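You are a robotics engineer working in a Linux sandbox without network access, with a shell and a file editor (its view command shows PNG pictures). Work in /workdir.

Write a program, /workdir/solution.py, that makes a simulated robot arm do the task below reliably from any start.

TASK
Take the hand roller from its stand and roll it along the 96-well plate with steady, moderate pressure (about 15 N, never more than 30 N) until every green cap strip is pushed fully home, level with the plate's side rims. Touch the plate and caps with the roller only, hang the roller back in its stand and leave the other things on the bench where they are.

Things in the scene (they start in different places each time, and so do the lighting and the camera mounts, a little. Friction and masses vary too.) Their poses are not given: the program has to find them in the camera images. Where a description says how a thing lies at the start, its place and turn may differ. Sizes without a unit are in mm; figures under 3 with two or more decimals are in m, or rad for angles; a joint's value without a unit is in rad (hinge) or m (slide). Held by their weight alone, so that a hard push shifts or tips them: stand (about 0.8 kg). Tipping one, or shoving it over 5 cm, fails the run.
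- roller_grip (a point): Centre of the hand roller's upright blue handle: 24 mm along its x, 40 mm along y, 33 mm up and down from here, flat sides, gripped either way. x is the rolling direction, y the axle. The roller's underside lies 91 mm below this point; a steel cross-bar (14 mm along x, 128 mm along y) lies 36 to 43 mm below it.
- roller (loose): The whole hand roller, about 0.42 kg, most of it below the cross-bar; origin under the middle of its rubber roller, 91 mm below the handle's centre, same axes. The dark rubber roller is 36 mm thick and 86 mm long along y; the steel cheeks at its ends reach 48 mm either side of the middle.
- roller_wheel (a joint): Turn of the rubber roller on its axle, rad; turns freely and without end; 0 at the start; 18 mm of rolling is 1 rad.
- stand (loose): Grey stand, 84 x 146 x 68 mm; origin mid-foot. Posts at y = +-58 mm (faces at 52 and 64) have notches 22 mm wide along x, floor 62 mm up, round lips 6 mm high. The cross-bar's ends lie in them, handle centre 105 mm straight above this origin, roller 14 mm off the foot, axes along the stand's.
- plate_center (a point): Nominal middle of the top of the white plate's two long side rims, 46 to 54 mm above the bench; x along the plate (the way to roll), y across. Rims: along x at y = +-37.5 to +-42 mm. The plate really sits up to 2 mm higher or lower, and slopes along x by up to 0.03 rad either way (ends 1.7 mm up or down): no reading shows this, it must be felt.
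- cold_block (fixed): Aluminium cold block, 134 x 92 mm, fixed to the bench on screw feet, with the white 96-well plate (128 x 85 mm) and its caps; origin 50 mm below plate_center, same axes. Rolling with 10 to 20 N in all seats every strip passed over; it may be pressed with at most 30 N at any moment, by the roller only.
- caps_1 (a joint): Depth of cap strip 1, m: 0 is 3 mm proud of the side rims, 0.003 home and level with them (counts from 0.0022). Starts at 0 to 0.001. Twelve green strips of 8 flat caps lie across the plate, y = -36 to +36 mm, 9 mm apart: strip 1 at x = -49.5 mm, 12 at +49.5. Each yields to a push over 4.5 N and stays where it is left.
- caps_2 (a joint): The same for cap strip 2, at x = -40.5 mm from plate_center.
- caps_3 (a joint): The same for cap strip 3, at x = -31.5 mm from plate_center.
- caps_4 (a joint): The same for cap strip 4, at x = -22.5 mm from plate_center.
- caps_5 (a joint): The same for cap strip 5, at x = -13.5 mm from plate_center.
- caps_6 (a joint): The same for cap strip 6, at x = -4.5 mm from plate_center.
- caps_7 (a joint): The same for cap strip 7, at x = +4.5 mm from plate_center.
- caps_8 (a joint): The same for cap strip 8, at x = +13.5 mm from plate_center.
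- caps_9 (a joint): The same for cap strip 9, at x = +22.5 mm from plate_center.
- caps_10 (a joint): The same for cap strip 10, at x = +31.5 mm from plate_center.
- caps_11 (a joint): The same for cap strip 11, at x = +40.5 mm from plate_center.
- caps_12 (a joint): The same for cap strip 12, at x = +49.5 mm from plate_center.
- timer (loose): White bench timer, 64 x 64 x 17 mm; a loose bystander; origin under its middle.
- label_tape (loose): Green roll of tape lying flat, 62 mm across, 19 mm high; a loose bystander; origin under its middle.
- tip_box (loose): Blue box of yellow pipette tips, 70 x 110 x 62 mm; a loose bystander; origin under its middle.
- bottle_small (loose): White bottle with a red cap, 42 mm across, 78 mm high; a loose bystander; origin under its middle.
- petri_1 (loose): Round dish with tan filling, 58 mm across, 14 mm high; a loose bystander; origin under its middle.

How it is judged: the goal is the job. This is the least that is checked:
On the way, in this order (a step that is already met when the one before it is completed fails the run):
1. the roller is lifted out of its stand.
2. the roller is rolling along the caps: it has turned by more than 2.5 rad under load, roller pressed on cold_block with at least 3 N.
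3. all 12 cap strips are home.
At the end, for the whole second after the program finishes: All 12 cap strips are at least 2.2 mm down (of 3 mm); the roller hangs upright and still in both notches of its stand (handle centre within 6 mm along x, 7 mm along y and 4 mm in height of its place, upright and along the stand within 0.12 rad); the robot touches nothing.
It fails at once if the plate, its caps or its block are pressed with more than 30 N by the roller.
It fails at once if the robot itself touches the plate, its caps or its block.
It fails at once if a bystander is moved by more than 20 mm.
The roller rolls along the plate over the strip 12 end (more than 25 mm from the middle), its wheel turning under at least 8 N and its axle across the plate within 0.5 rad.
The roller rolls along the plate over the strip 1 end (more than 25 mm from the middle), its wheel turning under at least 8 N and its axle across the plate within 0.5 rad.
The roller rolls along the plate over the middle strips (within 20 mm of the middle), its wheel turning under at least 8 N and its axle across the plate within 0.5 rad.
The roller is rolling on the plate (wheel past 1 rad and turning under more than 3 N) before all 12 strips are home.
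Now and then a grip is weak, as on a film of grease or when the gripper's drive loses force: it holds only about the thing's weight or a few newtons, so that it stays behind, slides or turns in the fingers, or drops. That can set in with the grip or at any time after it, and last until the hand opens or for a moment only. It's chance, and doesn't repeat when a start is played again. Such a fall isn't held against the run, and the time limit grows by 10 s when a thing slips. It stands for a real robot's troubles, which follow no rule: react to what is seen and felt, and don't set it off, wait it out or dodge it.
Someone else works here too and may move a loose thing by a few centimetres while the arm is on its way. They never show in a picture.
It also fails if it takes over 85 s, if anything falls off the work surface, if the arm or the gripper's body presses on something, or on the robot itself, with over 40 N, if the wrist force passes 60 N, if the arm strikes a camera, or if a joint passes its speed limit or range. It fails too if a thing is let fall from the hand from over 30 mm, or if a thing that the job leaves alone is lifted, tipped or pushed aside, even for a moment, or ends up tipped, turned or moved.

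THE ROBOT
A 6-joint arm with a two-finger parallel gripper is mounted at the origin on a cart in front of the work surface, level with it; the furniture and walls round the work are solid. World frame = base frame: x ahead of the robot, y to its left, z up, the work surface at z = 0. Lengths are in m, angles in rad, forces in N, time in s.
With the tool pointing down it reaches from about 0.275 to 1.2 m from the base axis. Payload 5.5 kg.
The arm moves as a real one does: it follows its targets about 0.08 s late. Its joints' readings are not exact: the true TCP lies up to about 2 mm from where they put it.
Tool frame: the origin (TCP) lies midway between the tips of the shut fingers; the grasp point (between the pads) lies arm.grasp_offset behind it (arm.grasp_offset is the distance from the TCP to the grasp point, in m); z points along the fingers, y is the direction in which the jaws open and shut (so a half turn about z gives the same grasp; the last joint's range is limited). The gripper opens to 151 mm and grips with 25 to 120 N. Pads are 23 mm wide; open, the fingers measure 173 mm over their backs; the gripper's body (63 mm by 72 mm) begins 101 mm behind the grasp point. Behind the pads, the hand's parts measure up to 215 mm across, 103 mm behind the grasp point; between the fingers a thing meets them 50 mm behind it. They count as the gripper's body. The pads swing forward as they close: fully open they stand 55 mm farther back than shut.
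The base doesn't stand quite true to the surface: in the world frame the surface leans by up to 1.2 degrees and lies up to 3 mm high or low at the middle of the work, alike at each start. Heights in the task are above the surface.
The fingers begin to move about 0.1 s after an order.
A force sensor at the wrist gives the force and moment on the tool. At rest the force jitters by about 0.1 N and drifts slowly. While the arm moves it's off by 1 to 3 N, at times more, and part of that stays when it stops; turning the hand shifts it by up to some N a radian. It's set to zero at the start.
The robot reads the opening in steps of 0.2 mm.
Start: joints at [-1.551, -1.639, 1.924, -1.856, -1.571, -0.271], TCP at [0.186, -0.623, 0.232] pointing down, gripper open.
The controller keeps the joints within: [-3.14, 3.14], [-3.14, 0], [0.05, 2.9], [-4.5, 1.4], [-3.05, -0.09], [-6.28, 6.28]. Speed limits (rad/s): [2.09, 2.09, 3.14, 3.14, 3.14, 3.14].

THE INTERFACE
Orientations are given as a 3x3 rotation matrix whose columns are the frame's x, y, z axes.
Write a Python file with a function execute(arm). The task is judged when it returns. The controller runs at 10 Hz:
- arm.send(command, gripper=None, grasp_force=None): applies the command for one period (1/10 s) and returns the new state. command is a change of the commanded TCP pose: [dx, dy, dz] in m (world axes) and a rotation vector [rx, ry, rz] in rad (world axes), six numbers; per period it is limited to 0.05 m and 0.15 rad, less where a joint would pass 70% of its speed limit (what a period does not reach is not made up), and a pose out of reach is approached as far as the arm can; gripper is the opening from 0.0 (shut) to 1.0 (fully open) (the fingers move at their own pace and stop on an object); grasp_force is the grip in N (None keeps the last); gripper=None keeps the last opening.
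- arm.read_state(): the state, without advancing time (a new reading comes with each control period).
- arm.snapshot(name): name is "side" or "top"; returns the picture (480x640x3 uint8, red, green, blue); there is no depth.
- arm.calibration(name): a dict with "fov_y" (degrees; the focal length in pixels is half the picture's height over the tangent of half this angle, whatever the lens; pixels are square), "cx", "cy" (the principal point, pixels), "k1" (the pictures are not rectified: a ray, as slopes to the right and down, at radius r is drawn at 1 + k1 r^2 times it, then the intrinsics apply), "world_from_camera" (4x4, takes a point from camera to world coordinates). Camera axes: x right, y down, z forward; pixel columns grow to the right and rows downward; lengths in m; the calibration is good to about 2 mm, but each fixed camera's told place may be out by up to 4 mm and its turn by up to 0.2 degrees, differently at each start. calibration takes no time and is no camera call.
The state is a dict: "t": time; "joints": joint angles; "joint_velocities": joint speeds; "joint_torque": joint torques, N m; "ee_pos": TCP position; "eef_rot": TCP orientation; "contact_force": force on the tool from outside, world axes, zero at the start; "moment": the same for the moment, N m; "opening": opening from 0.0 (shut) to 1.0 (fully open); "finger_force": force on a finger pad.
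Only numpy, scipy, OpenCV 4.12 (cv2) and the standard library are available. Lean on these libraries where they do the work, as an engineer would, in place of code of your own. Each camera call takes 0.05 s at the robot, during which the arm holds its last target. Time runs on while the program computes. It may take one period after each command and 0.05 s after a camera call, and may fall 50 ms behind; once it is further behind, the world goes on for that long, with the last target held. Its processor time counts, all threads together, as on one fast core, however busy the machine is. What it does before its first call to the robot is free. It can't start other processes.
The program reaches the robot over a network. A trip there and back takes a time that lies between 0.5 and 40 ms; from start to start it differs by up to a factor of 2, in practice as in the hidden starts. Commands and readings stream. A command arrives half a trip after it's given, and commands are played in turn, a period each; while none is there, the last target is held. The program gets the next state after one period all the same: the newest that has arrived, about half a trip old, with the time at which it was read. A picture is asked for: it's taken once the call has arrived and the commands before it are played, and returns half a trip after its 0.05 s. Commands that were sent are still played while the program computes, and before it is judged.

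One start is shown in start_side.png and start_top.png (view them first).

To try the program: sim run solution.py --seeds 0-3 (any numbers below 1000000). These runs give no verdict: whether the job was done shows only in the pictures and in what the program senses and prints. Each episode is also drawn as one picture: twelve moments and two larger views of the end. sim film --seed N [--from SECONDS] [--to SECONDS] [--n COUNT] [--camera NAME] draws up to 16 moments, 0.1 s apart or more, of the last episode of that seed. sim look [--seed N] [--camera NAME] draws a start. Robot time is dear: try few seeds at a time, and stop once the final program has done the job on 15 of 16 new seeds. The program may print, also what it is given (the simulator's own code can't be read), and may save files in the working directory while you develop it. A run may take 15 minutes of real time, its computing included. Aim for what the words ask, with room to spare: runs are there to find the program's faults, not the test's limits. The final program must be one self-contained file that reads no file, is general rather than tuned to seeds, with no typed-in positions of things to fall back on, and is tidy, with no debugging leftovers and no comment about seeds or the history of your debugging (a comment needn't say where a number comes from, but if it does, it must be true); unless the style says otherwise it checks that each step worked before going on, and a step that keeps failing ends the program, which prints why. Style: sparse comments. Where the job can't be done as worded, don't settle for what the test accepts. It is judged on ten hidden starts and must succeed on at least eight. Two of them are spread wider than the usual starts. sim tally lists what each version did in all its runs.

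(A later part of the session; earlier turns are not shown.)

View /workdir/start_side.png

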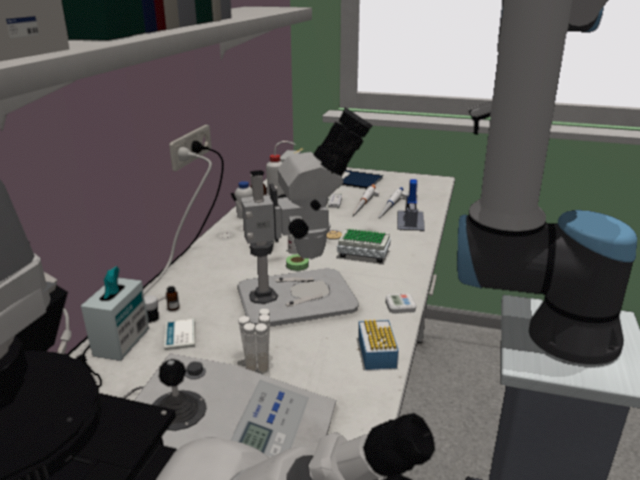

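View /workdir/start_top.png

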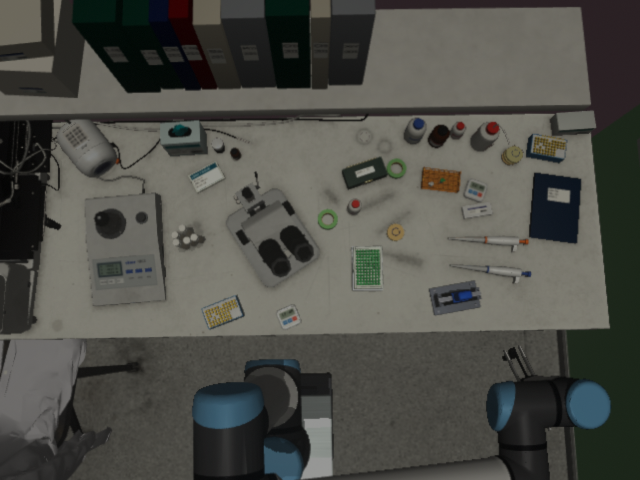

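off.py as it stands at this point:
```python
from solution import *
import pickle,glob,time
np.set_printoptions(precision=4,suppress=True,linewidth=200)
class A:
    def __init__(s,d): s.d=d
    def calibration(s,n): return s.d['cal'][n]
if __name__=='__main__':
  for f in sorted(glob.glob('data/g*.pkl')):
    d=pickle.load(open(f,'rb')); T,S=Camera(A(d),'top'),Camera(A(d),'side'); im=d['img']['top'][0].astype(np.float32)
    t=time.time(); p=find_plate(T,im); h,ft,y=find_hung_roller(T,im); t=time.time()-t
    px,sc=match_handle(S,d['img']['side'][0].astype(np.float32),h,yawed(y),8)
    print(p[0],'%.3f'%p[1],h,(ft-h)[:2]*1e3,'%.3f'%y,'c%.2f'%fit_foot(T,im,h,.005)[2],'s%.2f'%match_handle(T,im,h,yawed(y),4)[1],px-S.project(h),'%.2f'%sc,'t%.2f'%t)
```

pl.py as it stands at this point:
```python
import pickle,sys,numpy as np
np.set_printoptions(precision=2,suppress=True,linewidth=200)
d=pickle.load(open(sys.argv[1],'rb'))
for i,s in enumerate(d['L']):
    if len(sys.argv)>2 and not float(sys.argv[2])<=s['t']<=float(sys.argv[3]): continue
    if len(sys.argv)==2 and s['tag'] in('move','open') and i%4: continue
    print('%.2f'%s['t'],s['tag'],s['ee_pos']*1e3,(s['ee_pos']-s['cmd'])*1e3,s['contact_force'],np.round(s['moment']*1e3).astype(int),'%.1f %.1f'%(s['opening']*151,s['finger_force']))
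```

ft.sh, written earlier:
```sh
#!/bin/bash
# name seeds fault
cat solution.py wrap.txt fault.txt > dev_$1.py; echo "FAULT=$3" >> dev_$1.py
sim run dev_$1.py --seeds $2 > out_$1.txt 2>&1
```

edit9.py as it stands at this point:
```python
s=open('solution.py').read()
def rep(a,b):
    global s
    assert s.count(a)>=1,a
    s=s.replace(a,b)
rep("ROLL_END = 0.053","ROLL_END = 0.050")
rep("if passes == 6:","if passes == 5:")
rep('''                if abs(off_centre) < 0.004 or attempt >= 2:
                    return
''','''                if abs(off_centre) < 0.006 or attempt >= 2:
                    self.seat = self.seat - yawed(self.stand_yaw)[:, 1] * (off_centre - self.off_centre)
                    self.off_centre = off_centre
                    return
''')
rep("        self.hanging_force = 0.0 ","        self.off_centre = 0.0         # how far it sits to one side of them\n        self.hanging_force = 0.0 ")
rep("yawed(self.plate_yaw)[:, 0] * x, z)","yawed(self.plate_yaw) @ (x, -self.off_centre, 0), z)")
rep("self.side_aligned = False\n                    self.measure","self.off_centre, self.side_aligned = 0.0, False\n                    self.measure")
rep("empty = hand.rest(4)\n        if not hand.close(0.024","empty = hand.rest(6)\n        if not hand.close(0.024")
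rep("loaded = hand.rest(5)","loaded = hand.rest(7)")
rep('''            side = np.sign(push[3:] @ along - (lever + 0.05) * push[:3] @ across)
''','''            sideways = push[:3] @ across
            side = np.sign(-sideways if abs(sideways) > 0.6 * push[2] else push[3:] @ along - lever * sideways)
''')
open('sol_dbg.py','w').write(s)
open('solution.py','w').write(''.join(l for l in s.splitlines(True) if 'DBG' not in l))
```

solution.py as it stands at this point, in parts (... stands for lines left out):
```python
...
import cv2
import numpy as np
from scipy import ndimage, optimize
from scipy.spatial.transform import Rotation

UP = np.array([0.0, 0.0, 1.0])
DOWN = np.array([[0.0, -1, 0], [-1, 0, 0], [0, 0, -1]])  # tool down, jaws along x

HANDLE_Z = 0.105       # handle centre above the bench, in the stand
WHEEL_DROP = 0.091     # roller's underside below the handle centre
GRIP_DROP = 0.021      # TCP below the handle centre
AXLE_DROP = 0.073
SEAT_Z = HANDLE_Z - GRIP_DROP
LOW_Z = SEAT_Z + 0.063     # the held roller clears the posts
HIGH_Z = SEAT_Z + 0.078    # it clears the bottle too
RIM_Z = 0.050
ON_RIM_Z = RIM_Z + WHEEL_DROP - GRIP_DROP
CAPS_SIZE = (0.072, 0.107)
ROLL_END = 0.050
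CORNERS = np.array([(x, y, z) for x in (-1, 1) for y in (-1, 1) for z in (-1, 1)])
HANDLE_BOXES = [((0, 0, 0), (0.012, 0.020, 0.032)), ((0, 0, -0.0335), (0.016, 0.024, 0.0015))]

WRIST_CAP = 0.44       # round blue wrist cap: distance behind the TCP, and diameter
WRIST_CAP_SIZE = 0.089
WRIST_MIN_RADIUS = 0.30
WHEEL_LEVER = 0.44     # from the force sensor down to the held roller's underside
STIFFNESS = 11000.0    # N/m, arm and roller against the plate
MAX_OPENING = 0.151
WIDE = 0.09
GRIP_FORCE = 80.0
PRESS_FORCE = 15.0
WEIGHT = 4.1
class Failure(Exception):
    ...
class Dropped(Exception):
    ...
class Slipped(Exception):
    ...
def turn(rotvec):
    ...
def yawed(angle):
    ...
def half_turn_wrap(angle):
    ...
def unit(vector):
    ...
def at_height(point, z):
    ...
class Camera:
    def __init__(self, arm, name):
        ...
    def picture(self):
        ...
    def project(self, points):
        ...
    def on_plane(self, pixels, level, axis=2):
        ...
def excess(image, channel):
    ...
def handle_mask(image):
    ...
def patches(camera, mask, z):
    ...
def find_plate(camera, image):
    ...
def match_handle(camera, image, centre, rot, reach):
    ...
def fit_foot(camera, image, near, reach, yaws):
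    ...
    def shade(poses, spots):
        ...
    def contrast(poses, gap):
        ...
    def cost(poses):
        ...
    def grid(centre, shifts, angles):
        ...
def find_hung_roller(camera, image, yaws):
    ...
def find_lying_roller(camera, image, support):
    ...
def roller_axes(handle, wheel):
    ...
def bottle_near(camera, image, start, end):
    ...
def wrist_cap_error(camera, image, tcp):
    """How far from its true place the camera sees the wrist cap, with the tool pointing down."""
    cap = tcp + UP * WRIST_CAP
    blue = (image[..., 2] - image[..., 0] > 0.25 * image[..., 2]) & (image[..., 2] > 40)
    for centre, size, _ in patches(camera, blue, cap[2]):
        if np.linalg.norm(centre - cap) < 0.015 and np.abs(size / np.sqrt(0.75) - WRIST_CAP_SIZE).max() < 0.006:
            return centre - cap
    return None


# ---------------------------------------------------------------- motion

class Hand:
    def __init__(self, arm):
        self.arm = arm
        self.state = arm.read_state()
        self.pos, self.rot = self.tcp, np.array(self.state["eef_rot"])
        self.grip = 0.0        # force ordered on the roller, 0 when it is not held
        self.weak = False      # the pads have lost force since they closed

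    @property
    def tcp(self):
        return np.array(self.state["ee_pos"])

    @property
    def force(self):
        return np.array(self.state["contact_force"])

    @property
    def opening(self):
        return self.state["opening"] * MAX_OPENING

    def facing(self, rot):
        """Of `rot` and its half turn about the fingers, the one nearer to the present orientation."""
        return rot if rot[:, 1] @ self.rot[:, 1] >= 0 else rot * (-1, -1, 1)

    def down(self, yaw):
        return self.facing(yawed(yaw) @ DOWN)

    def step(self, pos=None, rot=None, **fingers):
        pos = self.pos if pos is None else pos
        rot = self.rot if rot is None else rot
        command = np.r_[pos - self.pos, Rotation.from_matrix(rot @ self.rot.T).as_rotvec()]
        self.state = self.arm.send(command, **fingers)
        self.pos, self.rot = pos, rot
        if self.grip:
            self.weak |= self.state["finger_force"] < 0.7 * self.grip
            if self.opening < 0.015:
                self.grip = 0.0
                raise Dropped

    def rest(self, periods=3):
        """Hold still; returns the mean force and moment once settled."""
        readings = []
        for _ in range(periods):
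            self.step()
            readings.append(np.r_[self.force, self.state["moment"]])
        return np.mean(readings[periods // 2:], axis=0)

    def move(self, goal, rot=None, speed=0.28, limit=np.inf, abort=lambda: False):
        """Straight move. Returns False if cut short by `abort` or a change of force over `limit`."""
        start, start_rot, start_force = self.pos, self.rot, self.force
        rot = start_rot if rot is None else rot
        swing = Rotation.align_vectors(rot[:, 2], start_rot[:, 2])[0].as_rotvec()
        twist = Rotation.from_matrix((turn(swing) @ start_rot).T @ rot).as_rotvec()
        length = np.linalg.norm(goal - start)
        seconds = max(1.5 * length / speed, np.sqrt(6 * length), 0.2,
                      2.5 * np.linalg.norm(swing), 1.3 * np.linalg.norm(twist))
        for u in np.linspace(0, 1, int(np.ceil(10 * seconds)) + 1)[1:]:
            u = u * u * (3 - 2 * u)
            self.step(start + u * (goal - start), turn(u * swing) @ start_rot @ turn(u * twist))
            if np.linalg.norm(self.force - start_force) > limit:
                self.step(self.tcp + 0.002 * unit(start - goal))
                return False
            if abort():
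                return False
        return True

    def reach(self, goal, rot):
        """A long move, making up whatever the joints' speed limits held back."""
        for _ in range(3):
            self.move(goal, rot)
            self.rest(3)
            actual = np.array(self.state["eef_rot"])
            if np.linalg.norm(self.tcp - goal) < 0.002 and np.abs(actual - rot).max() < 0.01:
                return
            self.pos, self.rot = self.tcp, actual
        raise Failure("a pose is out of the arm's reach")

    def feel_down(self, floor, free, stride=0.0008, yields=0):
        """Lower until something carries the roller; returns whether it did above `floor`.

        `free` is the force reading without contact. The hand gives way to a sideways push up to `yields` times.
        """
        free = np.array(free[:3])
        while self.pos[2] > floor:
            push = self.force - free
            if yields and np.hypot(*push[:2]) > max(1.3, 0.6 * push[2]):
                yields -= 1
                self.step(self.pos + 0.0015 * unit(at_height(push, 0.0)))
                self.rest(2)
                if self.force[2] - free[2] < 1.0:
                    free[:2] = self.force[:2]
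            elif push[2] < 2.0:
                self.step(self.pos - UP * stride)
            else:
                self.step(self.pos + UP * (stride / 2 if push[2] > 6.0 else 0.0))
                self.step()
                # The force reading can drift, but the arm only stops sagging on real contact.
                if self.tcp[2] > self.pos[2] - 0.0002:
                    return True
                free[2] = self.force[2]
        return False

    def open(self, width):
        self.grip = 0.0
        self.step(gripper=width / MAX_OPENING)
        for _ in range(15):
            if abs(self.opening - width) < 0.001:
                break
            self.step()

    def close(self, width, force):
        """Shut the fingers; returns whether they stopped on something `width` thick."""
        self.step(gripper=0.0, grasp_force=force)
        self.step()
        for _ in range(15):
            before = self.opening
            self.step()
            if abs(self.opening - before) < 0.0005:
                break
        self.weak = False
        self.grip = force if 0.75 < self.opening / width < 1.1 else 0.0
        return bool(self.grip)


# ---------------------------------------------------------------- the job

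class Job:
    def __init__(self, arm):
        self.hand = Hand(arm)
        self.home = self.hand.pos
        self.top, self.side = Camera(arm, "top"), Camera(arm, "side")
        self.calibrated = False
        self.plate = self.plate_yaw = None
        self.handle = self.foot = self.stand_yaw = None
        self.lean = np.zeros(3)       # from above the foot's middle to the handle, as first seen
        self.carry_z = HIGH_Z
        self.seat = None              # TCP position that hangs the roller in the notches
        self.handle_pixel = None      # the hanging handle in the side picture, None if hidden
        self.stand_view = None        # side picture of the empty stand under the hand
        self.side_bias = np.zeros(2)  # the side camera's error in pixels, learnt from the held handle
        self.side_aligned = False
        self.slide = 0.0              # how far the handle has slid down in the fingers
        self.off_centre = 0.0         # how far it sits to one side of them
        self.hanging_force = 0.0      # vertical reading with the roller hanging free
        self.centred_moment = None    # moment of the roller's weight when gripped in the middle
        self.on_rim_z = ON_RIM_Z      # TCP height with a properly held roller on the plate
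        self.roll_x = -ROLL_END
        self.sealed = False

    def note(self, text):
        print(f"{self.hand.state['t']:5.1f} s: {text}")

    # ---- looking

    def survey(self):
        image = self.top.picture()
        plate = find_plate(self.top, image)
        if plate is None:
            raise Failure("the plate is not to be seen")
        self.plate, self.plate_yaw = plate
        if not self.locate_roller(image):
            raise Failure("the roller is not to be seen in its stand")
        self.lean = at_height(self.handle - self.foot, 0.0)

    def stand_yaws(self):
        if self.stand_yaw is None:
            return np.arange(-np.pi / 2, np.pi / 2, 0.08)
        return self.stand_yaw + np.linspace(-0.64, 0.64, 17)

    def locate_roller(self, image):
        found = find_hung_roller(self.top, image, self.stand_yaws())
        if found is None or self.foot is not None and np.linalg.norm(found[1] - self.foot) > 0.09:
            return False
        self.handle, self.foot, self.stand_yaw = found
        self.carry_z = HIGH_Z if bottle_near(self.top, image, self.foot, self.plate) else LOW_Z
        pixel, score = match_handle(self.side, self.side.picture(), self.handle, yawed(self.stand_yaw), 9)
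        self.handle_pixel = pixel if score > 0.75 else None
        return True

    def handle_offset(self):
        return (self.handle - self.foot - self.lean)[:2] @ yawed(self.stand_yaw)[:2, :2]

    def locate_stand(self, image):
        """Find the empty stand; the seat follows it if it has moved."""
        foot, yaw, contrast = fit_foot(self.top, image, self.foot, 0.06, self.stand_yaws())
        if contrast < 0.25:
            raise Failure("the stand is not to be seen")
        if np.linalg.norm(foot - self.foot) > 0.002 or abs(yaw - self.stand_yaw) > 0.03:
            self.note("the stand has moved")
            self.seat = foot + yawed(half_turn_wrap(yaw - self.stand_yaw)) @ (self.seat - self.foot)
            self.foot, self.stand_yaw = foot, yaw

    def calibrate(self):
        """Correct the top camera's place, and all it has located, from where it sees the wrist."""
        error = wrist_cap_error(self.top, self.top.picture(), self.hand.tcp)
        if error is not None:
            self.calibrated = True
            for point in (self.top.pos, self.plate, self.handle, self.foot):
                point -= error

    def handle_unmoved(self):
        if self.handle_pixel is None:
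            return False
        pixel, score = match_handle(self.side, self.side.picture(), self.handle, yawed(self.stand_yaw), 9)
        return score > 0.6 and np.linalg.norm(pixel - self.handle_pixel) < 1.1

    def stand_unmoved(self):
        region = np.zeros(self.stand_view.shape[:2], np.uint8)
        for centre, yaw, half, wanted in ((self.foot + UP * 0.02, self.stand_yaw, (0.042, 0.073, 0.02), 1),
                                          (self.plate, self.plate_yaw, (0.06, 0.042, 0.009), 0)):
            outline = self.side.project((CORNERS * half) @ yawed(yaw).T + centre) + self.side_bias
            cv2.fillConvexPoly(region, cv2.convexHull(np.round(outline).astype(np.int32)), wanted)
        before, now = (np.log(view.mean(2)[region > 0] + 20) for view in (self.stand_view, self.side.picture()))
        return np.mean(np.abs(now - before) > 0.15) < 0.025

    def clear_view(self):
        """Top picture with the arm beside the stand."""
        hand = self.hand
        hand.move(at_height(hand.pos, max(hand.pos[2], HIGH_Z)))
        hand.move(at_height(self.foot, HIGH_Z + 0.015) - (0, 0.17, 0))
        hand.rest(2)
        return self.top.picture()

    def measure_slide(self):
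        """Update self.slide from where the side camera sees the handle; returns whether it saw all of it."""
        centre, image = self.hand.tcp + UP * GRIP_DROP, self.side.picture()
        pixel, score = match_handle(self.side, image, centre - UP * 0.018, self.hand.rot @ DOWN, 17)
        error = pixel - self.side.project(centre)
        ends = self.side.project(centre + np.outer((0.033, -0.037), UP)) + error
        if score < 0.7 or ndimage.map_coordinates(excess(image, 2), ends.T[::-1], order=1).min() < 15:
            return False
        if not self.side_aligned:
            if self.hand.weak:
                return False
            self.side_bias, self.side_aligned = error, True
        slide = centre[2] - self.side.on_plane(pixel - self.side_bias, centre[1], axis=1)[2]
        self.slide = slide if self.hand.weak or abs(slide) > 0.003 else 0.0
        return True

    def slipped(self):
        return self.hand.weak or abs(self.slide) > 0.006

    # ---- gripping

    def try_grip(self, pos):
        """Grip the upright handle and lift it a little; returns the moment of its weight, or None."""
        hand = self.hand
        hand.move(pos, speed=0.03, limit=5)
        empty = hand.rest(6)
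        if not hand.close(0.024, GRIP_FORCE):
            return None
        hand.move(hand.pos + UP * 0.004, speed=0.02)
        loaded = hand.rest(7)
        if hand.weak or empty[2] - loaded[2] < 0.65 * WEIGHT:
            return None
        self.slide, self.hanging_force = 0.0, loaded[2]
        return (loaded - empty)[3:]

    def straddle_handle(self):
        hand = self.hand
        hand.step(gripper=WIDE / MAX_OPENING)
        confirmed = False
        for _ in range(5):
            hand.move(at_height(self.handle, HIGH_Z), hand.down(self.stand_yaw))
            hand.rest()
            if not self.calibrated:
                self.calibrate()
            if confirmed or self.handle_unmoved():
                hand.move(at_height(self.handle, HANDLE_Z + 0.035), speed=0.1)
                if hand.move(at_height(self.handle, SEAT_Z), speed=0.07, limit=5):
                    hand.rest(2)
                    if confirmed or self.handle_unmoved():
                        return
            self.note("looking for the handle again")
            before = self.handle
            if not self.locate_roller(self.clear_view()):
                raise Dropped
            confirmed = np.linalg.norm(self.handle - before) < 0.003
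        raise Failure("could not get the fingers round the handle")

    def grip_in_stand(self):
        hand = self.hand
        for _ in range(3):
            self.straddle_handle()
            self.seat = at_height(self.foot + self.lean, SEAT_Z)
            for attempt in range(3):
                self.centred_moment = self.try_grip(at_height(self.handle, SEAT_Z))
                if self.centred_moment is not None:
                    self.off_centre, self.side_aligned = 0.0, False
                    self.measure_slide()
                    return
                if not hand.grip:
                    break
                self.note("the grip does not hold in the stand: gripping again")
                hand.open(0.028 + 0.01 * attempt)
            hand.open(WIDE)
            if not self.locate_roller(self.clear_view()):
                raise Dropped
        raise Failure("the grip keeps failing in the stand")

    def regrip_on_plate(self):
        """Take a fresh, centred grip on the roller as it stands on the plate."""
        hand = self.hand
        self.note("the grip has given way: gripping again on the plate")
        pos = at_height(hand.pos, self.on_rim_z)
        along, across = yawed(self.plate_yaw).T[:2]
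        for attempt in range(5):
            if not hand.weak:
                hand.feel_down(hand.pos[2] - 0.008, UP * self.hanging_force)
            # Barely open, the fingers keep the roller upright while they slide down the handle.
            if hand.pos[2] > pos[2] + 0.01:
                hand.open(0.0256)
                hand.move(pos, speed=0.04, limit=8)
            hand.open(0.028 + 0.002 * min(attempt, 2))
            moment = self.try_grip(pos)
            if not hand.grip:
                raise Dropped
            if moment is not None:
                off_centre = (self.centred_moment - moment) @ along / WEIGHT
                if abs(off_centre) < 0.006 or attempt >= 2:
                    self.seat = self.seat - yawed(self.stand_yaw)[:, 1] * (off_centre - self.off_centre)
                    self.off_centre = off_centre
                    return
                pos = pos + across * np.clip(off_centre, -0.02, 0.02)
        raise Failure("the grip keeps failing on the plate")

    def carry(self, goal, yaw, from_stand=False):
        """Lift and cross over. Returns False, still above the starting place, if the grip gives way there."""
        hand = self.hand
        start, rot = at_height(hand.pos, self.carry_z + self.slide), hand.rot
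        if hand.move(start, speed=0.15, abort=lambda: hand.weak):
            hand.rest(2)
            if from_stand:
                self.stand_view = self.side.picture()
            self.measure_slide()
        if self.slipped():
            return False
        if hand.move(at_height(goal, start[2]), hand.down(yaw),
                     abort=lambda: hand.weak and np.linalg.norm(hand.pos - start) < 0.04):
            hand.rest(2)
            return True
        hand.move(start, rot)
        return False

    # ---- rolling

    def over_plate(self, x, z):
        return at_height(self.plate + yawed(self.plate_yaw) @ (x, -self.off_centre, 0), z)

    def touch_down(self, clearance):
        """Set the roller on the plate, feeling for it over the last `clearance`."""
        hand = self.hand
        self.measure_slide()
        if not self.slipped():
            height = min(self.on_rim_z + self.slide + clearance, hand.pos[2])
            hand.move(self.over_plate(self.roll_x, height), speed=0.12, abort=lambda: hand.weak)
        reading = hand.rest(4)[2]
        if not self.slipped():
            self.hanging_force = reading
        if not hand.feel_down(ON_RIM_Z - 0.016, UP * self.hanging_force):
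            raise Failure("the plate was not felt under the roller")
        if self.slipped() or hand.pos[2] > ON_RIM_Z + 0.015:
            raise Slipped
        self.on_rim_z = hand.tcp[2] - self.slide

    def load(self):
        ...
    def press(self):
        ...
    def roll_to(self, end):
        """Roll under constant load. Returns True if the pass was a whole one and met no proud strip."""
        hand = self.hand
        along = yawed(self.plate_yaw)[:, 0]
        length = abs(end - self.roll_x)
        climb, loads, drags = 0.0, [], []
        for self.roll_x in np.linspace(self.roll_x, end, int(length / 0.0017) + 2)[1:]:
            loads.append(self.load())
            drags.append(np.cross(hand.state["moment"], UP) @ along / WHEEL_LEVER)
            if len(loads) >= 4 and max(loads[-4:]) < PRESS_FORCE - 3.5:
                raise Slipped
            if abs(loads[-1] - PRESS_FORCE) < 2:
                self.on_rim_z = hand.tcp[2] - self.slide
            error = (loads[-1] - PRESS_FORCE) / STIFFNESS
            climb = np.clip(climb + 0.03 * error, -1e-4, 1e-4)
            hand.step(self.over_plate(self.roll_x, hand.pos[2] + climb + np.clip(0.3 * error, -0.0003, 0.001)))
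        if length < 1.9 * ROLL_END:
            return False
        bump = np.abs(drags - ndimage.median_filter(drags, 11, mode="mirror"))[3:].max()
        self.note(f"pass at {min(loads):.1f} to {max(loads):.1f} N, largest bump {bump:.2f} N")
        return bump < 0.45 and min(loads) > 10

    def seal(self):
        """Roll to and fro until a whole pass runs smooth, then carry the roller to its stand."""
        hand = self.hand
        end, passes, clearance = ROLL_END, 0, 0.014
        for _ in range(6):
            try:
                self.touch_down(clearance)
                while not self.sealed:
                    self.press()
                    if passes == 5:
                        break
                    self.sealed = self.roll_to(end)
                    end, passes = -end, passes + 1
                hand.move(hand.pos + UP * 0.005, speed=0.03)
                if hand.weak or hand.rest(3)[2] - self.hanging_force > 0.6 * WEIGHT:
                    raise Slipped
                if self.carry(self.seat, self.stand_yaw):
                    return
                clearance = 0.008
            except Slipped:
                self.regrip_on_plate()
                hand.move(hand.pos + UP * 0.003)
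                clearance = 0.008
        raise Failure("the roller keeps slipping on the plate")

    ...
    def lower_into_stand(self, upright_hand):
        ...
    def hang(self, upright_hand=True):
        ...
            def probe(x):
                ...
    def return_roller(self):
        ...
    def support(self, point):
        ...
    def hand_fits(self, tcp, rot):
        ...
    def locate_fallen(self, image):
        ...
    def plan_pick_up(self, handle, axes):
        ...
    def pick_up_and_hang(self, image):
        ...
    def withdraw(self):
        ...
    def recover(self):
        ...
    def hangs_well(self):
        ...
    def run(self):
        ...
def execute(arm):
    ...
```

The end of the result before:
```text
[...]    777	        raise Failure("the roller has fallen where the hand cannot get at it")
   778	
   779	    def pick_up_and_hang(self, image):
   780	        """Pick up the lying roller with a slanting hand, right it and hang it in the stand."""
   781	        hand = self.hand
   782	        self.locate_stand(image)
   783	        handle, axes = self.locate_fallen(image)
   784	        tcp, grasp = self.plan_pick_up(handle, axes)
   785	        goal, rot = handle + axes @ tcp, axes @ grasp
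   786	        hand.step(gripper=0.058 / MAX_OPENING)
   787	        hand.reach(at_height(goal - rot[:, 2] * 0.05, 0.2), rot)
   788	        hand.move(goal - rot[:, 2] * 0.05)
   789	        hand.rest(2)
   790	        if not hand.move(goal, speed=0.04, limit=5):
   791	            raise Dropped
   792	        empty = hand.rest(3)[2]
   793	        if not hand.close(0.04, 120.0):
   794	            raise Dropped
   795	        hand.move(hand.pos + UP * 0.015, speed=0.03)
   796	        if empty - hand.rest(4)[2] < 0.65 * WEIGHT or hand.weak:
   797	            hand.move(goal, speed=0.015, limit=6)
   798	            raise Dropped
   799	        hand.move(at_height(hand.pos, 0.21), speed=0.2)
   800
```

```bash
cd /workdir; cat > edit10.py <<'E'
s=open('sol_dbg.py').read()
def rep(a,b):
    global s
    assert s.count(a)>=1,a
    s=s.replace(a,b)
def between(a,b,new):
    global s
    i=s.index(a); j=s.index(b,i); s=s[:i]+new+s[j:]
rep('''        for attempt in range(5):
            if not hand.weak:
                hand.feel_down(hand.pos[2] - 0.008, UP * self.hanging_force)
            # Barely open, the fingers keep the roller upright while they slide down the handle.
            if hand.pos[2] > pos[2] + 0.01:
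                hand.open(0.0256)
                hand.move(pos, speed=0.04, limit=8)
''','''        hand.feel_down(hand.pos[2] - 0.008, UP * self.hanging_force)
        if hand.pos[2] > pos[2] + 0.01:
            # Barely open, the fingers keep the roller upright while they slide down the handle.
            hand.open(0.0256)
            hand.move(pos, speed=0.04, limit=8)
        for attempt in range(5):
''')
rep('''                pos = pos + across * np.clip(off_centre, -0.02, 0.02)
''','''                hand.feel_down(pos[2] - 0.002, UP * self.hanging_force)
                pos = pos + across * np.clip(off_centre, -0.02, 0.02)
''')
rep('''< 0.65 * WEIGHT:
            return None
''','''< 0.65 * WEIGHT:
            hand.feel_down(pos[2] - 0.002, empty[:3] - UP * WEIGHT)
            return None
''')
rep("ON_RIM_Z - 0.016","ON_RIM_Z - 0.02")
rep("self.hand.weak or abs(self.slide) > 0.006","self.hand.weak or self.slide > 0.006")
rep("or abs(slide) > 0.003 else","or not -0.0045 < slide < 0.003 else")
rep('''        if self.slipped() or hand.pos[2] > ON_RIM_Z + 0.015:
            raise Slipped
        self.on_rim_z = hand.tcp[2] - self.slide
''','''        slipped = self.slipped() or hand.pos[2] > ON_RIM_Z + 0.015
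        if not slipped or self.measure_slide():
            self.on_rim_z = np.clip(hand.tcp[2] - self.slide, ON_RIM_Z - 0.012, ON_RIM_Z + 0.012)
        if slipped:
            raise Slipped
''')
between("    def carry(","    # ---- rolling",'''    def carry(self, goal, yaw, from_stand=False):
        """Lift and cross over. If the grip gives way, make for the nearer end; returns whether that is the goal."""
        hand = self.hand
        start, rot = at_height(hand.pos, self.carry_z + max(self.slide, 0.0)), hand.rot
        if hand.move(start, speed=0.15, abort=lambda: hand.weak):
            hand.rest(2)
            if from_stand:
                self.stand_view = self.side.picture()
            self.measure_slide()
        if self.slipped():
            return False
        goal, arrived = at_height(goal, start[2]), True
        if not hand.move(goal, hand.down(yaw), abort=lambda: hand.weak):
            self.note("the grip has given way on the way")
            hanging = hand.rest(3)[2] - self.hanging_force < 0.4 * WEIGHT
            if hanging and self.measure_slide():
                hand.move(hand.pos + UP * max(self.slide, 0.0))
            arrived = np.linalg.norm(hand.pos - goal) < np.linalg.norm(hand.pos - start)
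            end, rot = (goal, hand.down(yaw)) if arrived else (start, rot)
            hand.move(at_height(end, hand.pos[2]), rot, speed=0.1)
        hand.rest(2)
        return arrived

''')
rep('''                hand.move(hand.pos + UP * 0.003)
                clearance = 0.008
''','''                hand.move(hand.pos + UP * 0.003)
            clearance = 0.008
''')
rep('''                    return
                clearance = 0.008
''','''                    return
''')
rep('''        for self.roll_x in np.linspace(self.roll_x, end, int(length / 0.0017) + 2)[1:]:
''','''        for x in np.linspace(self.roll_x, end, int(length / 0.0017) + 2)[1:]:
''')
rep('''            hand.step(self.over_plate(self.roll_x, hand.pos[2] + climb + np.clip(0.3 * error, -0.0003, 0.001)))
''','''            hand.step(self.over_plate(x, hand.pos[2] + climb + np.clip(0.3 * error, -0.0003, 0.001)))
            self.roll_x = x
''')
rep('''AXLE_DROP = 0.073
SEAT_Z = HANDLE_Z - GRIP_DROP
LOW_Z = SEAT_Z + 0.063     # the held roller clears the posts
HIGH_Z = SEAT_Z + 0.078    # it clears the bottle too
''','''AXLE_DROP = 0.073
SEAT_Z = HANDLE_Z - GRIP_DROP
LOW_Z = SEAT_Z + 0.063   # TCP height at which the held roller clears the posts
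HIGH_Z = SEAT_Z + 0.078  # and the bottle too
''')
open('sol_dbg.py','w').write(s)
open('solution.py','w').write(''.join(l for l in s.splitlines(True) if 'DBG' not in l))
E
python3 edit10.py; sed -i 's/cat solution.py/cat sol_dbg.py/' ft.sh
./ft.sh A 22 "('move<carry<run',12,.0243,5)" & ./ft.sh B 44 "('move<carry<seal',7,.0243,999)" & ./ft.sh D 45 "('move<carry<run',12,.0243,1)" & ./ft.sh F 46 "('press<seal',5,.0243,999)" & wait; cat out_[ABDF].txt | grep -v -e ends -e unmoved
```

```text
seed 22: ran (50.29 s, 0.06 s of it while the program computed)
  peaks (forces smoothed over 0.04 s; joint_speed as a share of its limit): {'wrist_N': 16.92, 'joint_speed': 0.22}
  printed:
      0.0 s: DBG handle [ 0.6223 -0.3338  0.105 ] off [-0.9627  2.5491] yaw 0.033 side 0.87
      3.5 s: DBG cap [-0.003  -0.0008 -0.    ]
      8.2 s: DBG grip [-0.1753  0.0902 -5.0401 -0.0252 -0.0057 -0.0034] 80
      8.2 s: DBG slide -0.0
    INJECT 9.7417
      9.9 s: the grip has given way on the way
     11.0 s: DBG slide 29.2
     11.7 s: DBG touch 0.0274
     11.7 s: DBG slide 29.3
     11.7 s: the grip has given way: gripping again on the plate
     15.7 s: DBG grip [-0.0749 -0.3621 -4.3772 -0.0427  0.0676 -0.0067] 80
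     15.7 s: DBG off centre 3.2
     15.9 s: DBG slide 0.4
     17.7 s: DBG touch 0.0026
     24.7 s: pass at 12.6 to 16.2 N, largest bump 1.39 N
     30.6 s: pass at 14.3 to 16.1 N, largest bump 0.17 N
     31.8 s: DBG slide 1.1
     33.1 s: DBG standdiff 0.000
     35.7 s: DBG lowered 39.2 [-3.3894  1.9836 13.3814  0.2723  1.5585 -0.1775] [ 0.   0.  38.5]
     35.7 s: the roller has come down on a post
     39.7 s: DBG slide 2.3
     40.0 s: DBG lowered 3.9 [-1.1016  1.0233  7.4319  0.3726  0.5609  0.0827] [-0.1309  3.9979  3.7   ]
     40.0 s: feeling for the notches
     41.4 s: DBG slide 1.8
     43.6 s: DBG slide 2.4
     45.8 s: DBG slide 2.3
     48.7 s: DBG handle [ 0.6286 -0.3352  0.105 ] off [ 3.1015 -2.2548] yaw 0.035 side 0.88
     48.7 s: all strips are home and the roller hangs in its stand
    /workdir/logs/r037_979.pkl
seed 22 drawn, picture: /workdir/pics/film_52_22.png
1 run
seed 44: ran (59.53 s, 0.14 s of it while the program computed)
  peaks (forces smoothed over 0.04 s; joint_speed as a share of its limit): {'wrist_N': 14.87, 'joint_speed': 0.2}
  printed:
      0.0 s: DBG handle [ 0.4375 -0.5229  0.105 ] off [-0.618   0.9997] yaw 0.071 side 0.92
      2.0 s: DBG cap [0.0042 0.0018 0.    ]
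      6.8 s: DBG grip [-0.0066 -0.5398 -4.0741 -0.0461 -0.0257 -0.0103] 80
      6.8 s: DBG slide 0.0
      7.7 s: DBG slide -0.2
      9.4 s: DBG slide -1.0
     12.9 s: DBG touch -0.0028
     19.6 s: pass at 13.1 to 16.4 N, largest bump 1.69 N
     25.5 s: pass at 14.6 to 16.1 N, largest bump 0.13 N
     26.8 s: DBG slide -1.2
    INJECT 26.9583
     27.2 s: the grip has given way on the way
     28.2 s: DBG slide 20.2
     28.8 s: DBG touch 0.0270
     28.8 s: DBG slide 20.2
     28.8 s: the grip has given way: gripping again on the plate
     32.5 s: DBG grip [ 0.0754 -0.1982 -3.9788  0.0465  0.0186 -0.0034] 80
     32.5 s: DBG off centre -24.5
     36.5 s: DBG grip [ 0.0162 -1.0365 -5.5907 -0.3691  0.0116 -0.0087] 80
     36.5 s: DBG off centre 74.4
     40.6 s: DBG grip [-0.2757  0.8985 -4.1154  0.3228  0.1334  0.0266] 80
     40.6 s: DBG off centre -96.6
     40.8 s: DBG slide 2.6
     43.9 s: DBG touch 0.0050
     45.1 s: DBG slide 1.4
     46.7 s: DBG standdiff 0.171
     48.8 s: DBG stand [-0.815   0.4639  0.    ] 0.006 0.69
     50.7 s: DBG slide 3.8
     51.9 s: DBG slide 3.6
     52.1 s: DBG lowered 54.5 [-1.6122  0.7131  8.2595  0.1667  0.6171 -0.0468] [ 0.      0.     57.7487]
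     52.1 s: the roller has come down on a post
     53.6 s: DBG slide 3.5
     53.9 s: DBG lowered 54.4 [-2.4426  1.1181 10.1169  0.1513  1.1789 -0.0967] [-0.2828  3.99   57.5145]
     53.9 s: the roller has come down on a post
     55.4 s: DBG slide 3.1
     55.7 s: DBG lowered 54.7 [-2.3529  0.9057  9.184  -0.0596  1.0863 -0.0845] [-0.5656  7.98   57.4112]
     55.7 s: the roller has come down on a post
     57.2 s: DBG slide 3.4
     57.5 s: DBG lowered 54.1 [-1.733   0.8703  9.7402 -0.1261  0.9264 -0.0933] [-0.8484 11.97   56.9876]
     57.5 s: the roller has come down on a post
    Stopped: the roller does not go between the posts.
    /workdir/logs/r038_784.pkl
seed 44 drawn, picture: /workdir/pics/film_51_44.png
1 run
seed 45: ran (41.99 s, 0.07 s of it while the program computed)
  peaks (forces smoothed over 0.04 s; joint_speed as a share of its limit): {'wrist_N': 13.53, 'joint_speed': 0.21}
  printed:
      0.0 s: DBG handle [ 0.5074 -0.4234  0.105 ] off [0.8289 2.6334] yaw 0.110 side 0.94
      2.7 s: DBG cap [ 0.0037 -0.0013 -0.    ]
      7.4 s: DBG grip [-0.0666 -0.0536 -4.3289 -0.0448 -0.0136  0.0005] 80
      7.4 s: DBG slide -0.0
      8.3 s: DBG slide 0.7
    INJECT 8.9
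      9.1 s: the grip has given way on the way
     10.2 s: DBG slide 25.6
     11.0 s: DBG touch 0.0262
     11.0 s: DBG slide 25.4
     11.0 s: the grip has given way: gripping again on the plate
     14.8 s: DBG grip [-0.3074  0.0882 -4.3662 -0.0494 -0.0208 -0.0014] 80
     14.8 s: DBG off centre 1.4
     15.0 s: DBG slide 0.2
     17.0 s: DBG touch 0.0034
     23.9 s: pass at 13.4 to 16.8 N, largest bump 1.94 N
     29.8 s: pass at 14.5 to 15.8 N, largest bump 0.12 N
     31.0 s: DBG slide 0.5
     32.3 s: DBG standdiff 0.005
     32.3 s: DBG slide 1.2
     37.8 s: DBG lowered 1.4 [-0.4415  0.8142 10.7227  0.3796  0.1814  0.0094] [0.  0.  0.8]
     40.4 s: DBG handle [ 0.5064 -0.4234  0.105 ] off [ 2.4313 -1.7172] yaw 0.110 side 0.92
     40.4 s: all strips are home and the roller hangs in its stand
    /workdir/logs/r036_518.pkl
seed 45 drawn, picture: /workdir/pics/film_50_45.png
1 run
seed 46: ran (29.76 s, 0.06 s of it while the program computed)
  peaks (forces smoothed over 0.04 s; joint_speed as a share of its limit): {'wrist_N': 27.73, 'joint_speed': 0.2}
  printed:
      0.0 s: DBG handle [ 0.443  -0.5446  0.105 ] off [-1.7389  1.8317] yaw 0.158 side 0.91
      2.1 s: DBG cap [ 0.0012 -0.0016 -0.    ]
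      6.8 s: DBG grip [-0.2004  0.1363 -4.3599 -0.0461 -0.0183  0.0007] 80
      6.8 s: DBG slide 0.0
      7.7 s: DBG slide -1.4
      9.5 s: DBG slide -2.3
     12.8 s: DBG touch -0.0012
    INJECT 13.15
     13.3 s: the grip has given way: gripping again on the plate
     15.9 s: DBG grip [ 0.0627  0.2753 -3.9364 -0.0046 -0.0795 -0.0046] 81
     15.9 s: DBG off centre -9.5
     19.4 s: DBG grip [ 0.2073 -1.0847 -3.6039 -0.3756 -0.0965  0.0093] 80
     19.4 s: DBG off centre 81.1
     23.4 s: DBG grip [-0.1462  1.0743 -3.6585  0.3226 -0.1009 -0.0202] 80
     23.4 s: DBG off centre -89.0
     23.6 s: DBG slide 2.4
    Stopped: the plate was not felt under the roller.
    /workdir/logs/r035_719.pkl
seed 46 drawn, picture: /workdir/pics/film_49_46.png
1 run
```

```bash
cd /workdir; cat > c9.py <<'E'
from off import *
np.set_printoptions(precision=0)
for f in sorted(glob.glob('logs/r0[123]*.pkl')):
    L=pickle.load(open(f,'rb'))['L']; out=[]; i=0
    while i<len(L):
        j=i
        while j<len(L) and L[j]['tag']==L[i]['tag']: j+=1
        t=L[i]['tag']
        if t.startswith('rest') and j-i>=3 and L[j-1]['finger_force']>50 and L[j-1]['ee_pos'][2]<L[j-1]['cmd'][2]-.0003 and L[i]['eef_rot'][2,2]<-.99:
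            R=L[i]['eef_rot']@DOWN; M=np.mean([s['moment'] for s in L[i+(j-i)//2:j]],0)
            out.append('%s y%.2f %s'%(t[5:10],np.arctan(R[1,0]/R[0,0]),(M*1e3)[:2]))
        i=j
    if len(out)>2: print(f[5:9],' | '.join(out[:9]))
E
python3 c9.py; python3 pl.py logs/r035_719.pkl | awk '{print}' | awk -F'[][]' '{split($6,a," "); if (a[3]>12||a[1]>8||a[1]<-8||a[2]>8||a[2]<-8) print}'
```

```text
r013 try_g y0.00 [-49. -24.] | touch y-0.12 [-47. -28.] | seal y-0.12 [-43. -14.] | lower y0.00 [-46. -24.]
r014 try_g y0.05 [-50. -18.] | touch y0.04 [-47. -30.] | seal y0.04 [-52. -14.] | lower y0.05 [-51. -20.]
r015 try_g y-0.12 [-43. -21.] | touch y-0.01 [-45. -26.] | seal y-0.01 [-41. -14.] | lower y-0.12 [-47. -30.]
r016 try_g y-0.03 [-33. -26.] | touch y-0.08 [-40. -17.] | seal y-0.08 [-43. -18.] | lower y-0.03 [-50. -23.]
r017 try_g y-0.23 [-22. -30.] | touch y0.09 [-32. -29.] | seal y0.09 [-23. -20.] | lower y-0.23 [-33. -34.]
r018 try_g y0.24 [-29. -15.] | try_g y0.25 [-37. -12.] | touch y0.20 [-36. -22.] | seal y0.20 [-26. -11.] | lower y0.25 [-42.  -6.]
r019 try_g y0.26 [-44. -22.] | touch y0.06 [-37. -22.] | try_g y0.06 [-38. -12.] | touch y0.06 [-43. -14.] | seal y0.06 [-38. -11.] | lower y0.26 [-53. -35.]
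r020 try_g y-0.21 [-40.  -9.] | try_g y-0.21 [-40. -13.] | touch y-0.01 [-45. -17.] | seal y-0.01 [-39. -16.] | try_g y-0.01 [-32. -14.] | touch y-0.01 [-44. -16.] | seal y-0.01 [-38. -12.] | lower y-0.21 [-40. -17.]
r022 try_g y0.09 [-44. -26.] | try_g y-0.10 [-18. -12.] | try_g y-0.10 [-35.  -7.] | touch y-0.10 [-42. -11.] | seal y-0.10 [-34.  -8.] | lower y0.09 [-48. -21.]
r023 try_g y-0.00 [-35. -14.] | touch y0.07 [-24. -14.] | seal y0.07 [-33. -17.]
r024 try_g y-0.00 [-34. -20.] | touch y0.07 [-15. -21.] | seal y0.07 [-39. -12.]
r025 try_g y-0.17 [-50. -18.] | try_g y-0.08 [-29. -11.] | touch y-0.08 [-37. -17.] | seal y-0.08 [-28. -22.] | lower y-0.17 [-35. -36.]
r027 try_g y0.06 [-39. -19.] | touch y0.16 [-60. -19.] | seal y0.16 [-36. -12.] | lower y0.06 [-38. -19.] | lower y0.06 [-41.  -8.]
r028 try_g y0.13 [-47. -21.] | touch y-0.22 [-42. -14.] | seal y-0.22 [-21.  -1.] | lower y0.13 [-54. -32.]
r029 try_g y-0.03 [-42. -23.] | try_g y-0.00 [-43. -47.] | touch y-0.20 [-44. -49.] | seal y-0.20 [-42. -68.] | lower y-0.00 [-38. -75.]
r030 try_g y-0.23 [-64. -54.] | try_g y-0.22 [-73. -51.] | touch y-0.06 [-52. -32.] | seal y-0.06 [-37. -37.] | lower y-0.22 [-58. -43.]
r031 try_g y-0.04 [-36. -12.] | touch y0.16 [-39. -19.] | seal y0.16 [-41. -33.] | lower y-0.04 [-28. -19.] | lower y-0.04 [-26. -19.] | lower y-0.04 [-30.  -8.]
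r032 try_g y0.06 [-39. -17.] | touch y0.16 [-53. -21.] | seal y0.16 [-44. -10.] | lower y0.06 [-46. -18.] | lower y0.06 [-40. -16.] | lower y0.06 [-34. -13.] | lower y0.06 [-54.  -9.]
r033 try_g y-0.02 [-54. -19.] | touch y0.10 [-46. -28.] | seal y0.10 [-40. -21.] | lower y-0.02 [-50. -19.] | lower y-0.02 [-43. -25.] | lower y-0.02 [-55. -30.] | lower y-0.02 [-50. -17.] | lower y-0.02 [-50. -32.]
r034 try_g y0.03 [-37.  -9.] | try_g y0.06 [-16.  -8.] | touch y0.06 [-28. -13.] | seal y0.06 [-14.  -9.] | lower y0.03 [-35. -13.] | lower y0.03 [-16. -20.] | lower y0.03 [-14. -18.] | lower y0.03 [-28. -22.] | lower y0.03 [-10. -24.]
r035 try_g y0.16 [-52. -23.] | touch y0.04 [-53. -20.] | try_g y0.04 [-51. -30.] | try_g y0.04 [-59. -24.] | try_g y0.04 [-46. -27.] | touch y0.04 [-44. -25.]
r036 try_g y0.11 [-44. -18.] | try_g y0.16 [-40. -13.] | touch y0.16 [-44. -28.] | seal y0.16 [-39. -19.] | lower y0.11 [-52. -27.]
r037 try_g y0.03 [-29. -11.] | try_g y0.06 [-30.  -7.] | touch y0.06 [-25.  -9.] | seal y0.06 [-24. -13.] | lower y0.03 [-31. -13.] | lower y0.03 [-18.  -9.] | lower y0.03 [-33. -15.] | lower y0.03 [-38. -13.] | lower y0.03 [-31. -11.]
r038 try_g y0.07 [-48. -24.] | touch y0.24 [-40. -27.] | seal y0.24 [-40. -13.] | try_g y0.24 [45. 11.] | try_g y0.24 [ 11. -10.] | try_g y0.24 [36.  6.] | touch y0.24 [30.  1.] | seal y0.24 [34. 11.] | lower y0.07 [118. 575.]
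22.25 close<try_grip [ 474.21 -275.09  119.91] [ 0.71 -0.77  1.1 ] [-0.3   1.76 13.2 ] [378 296  -7] 21.8 81.2
```

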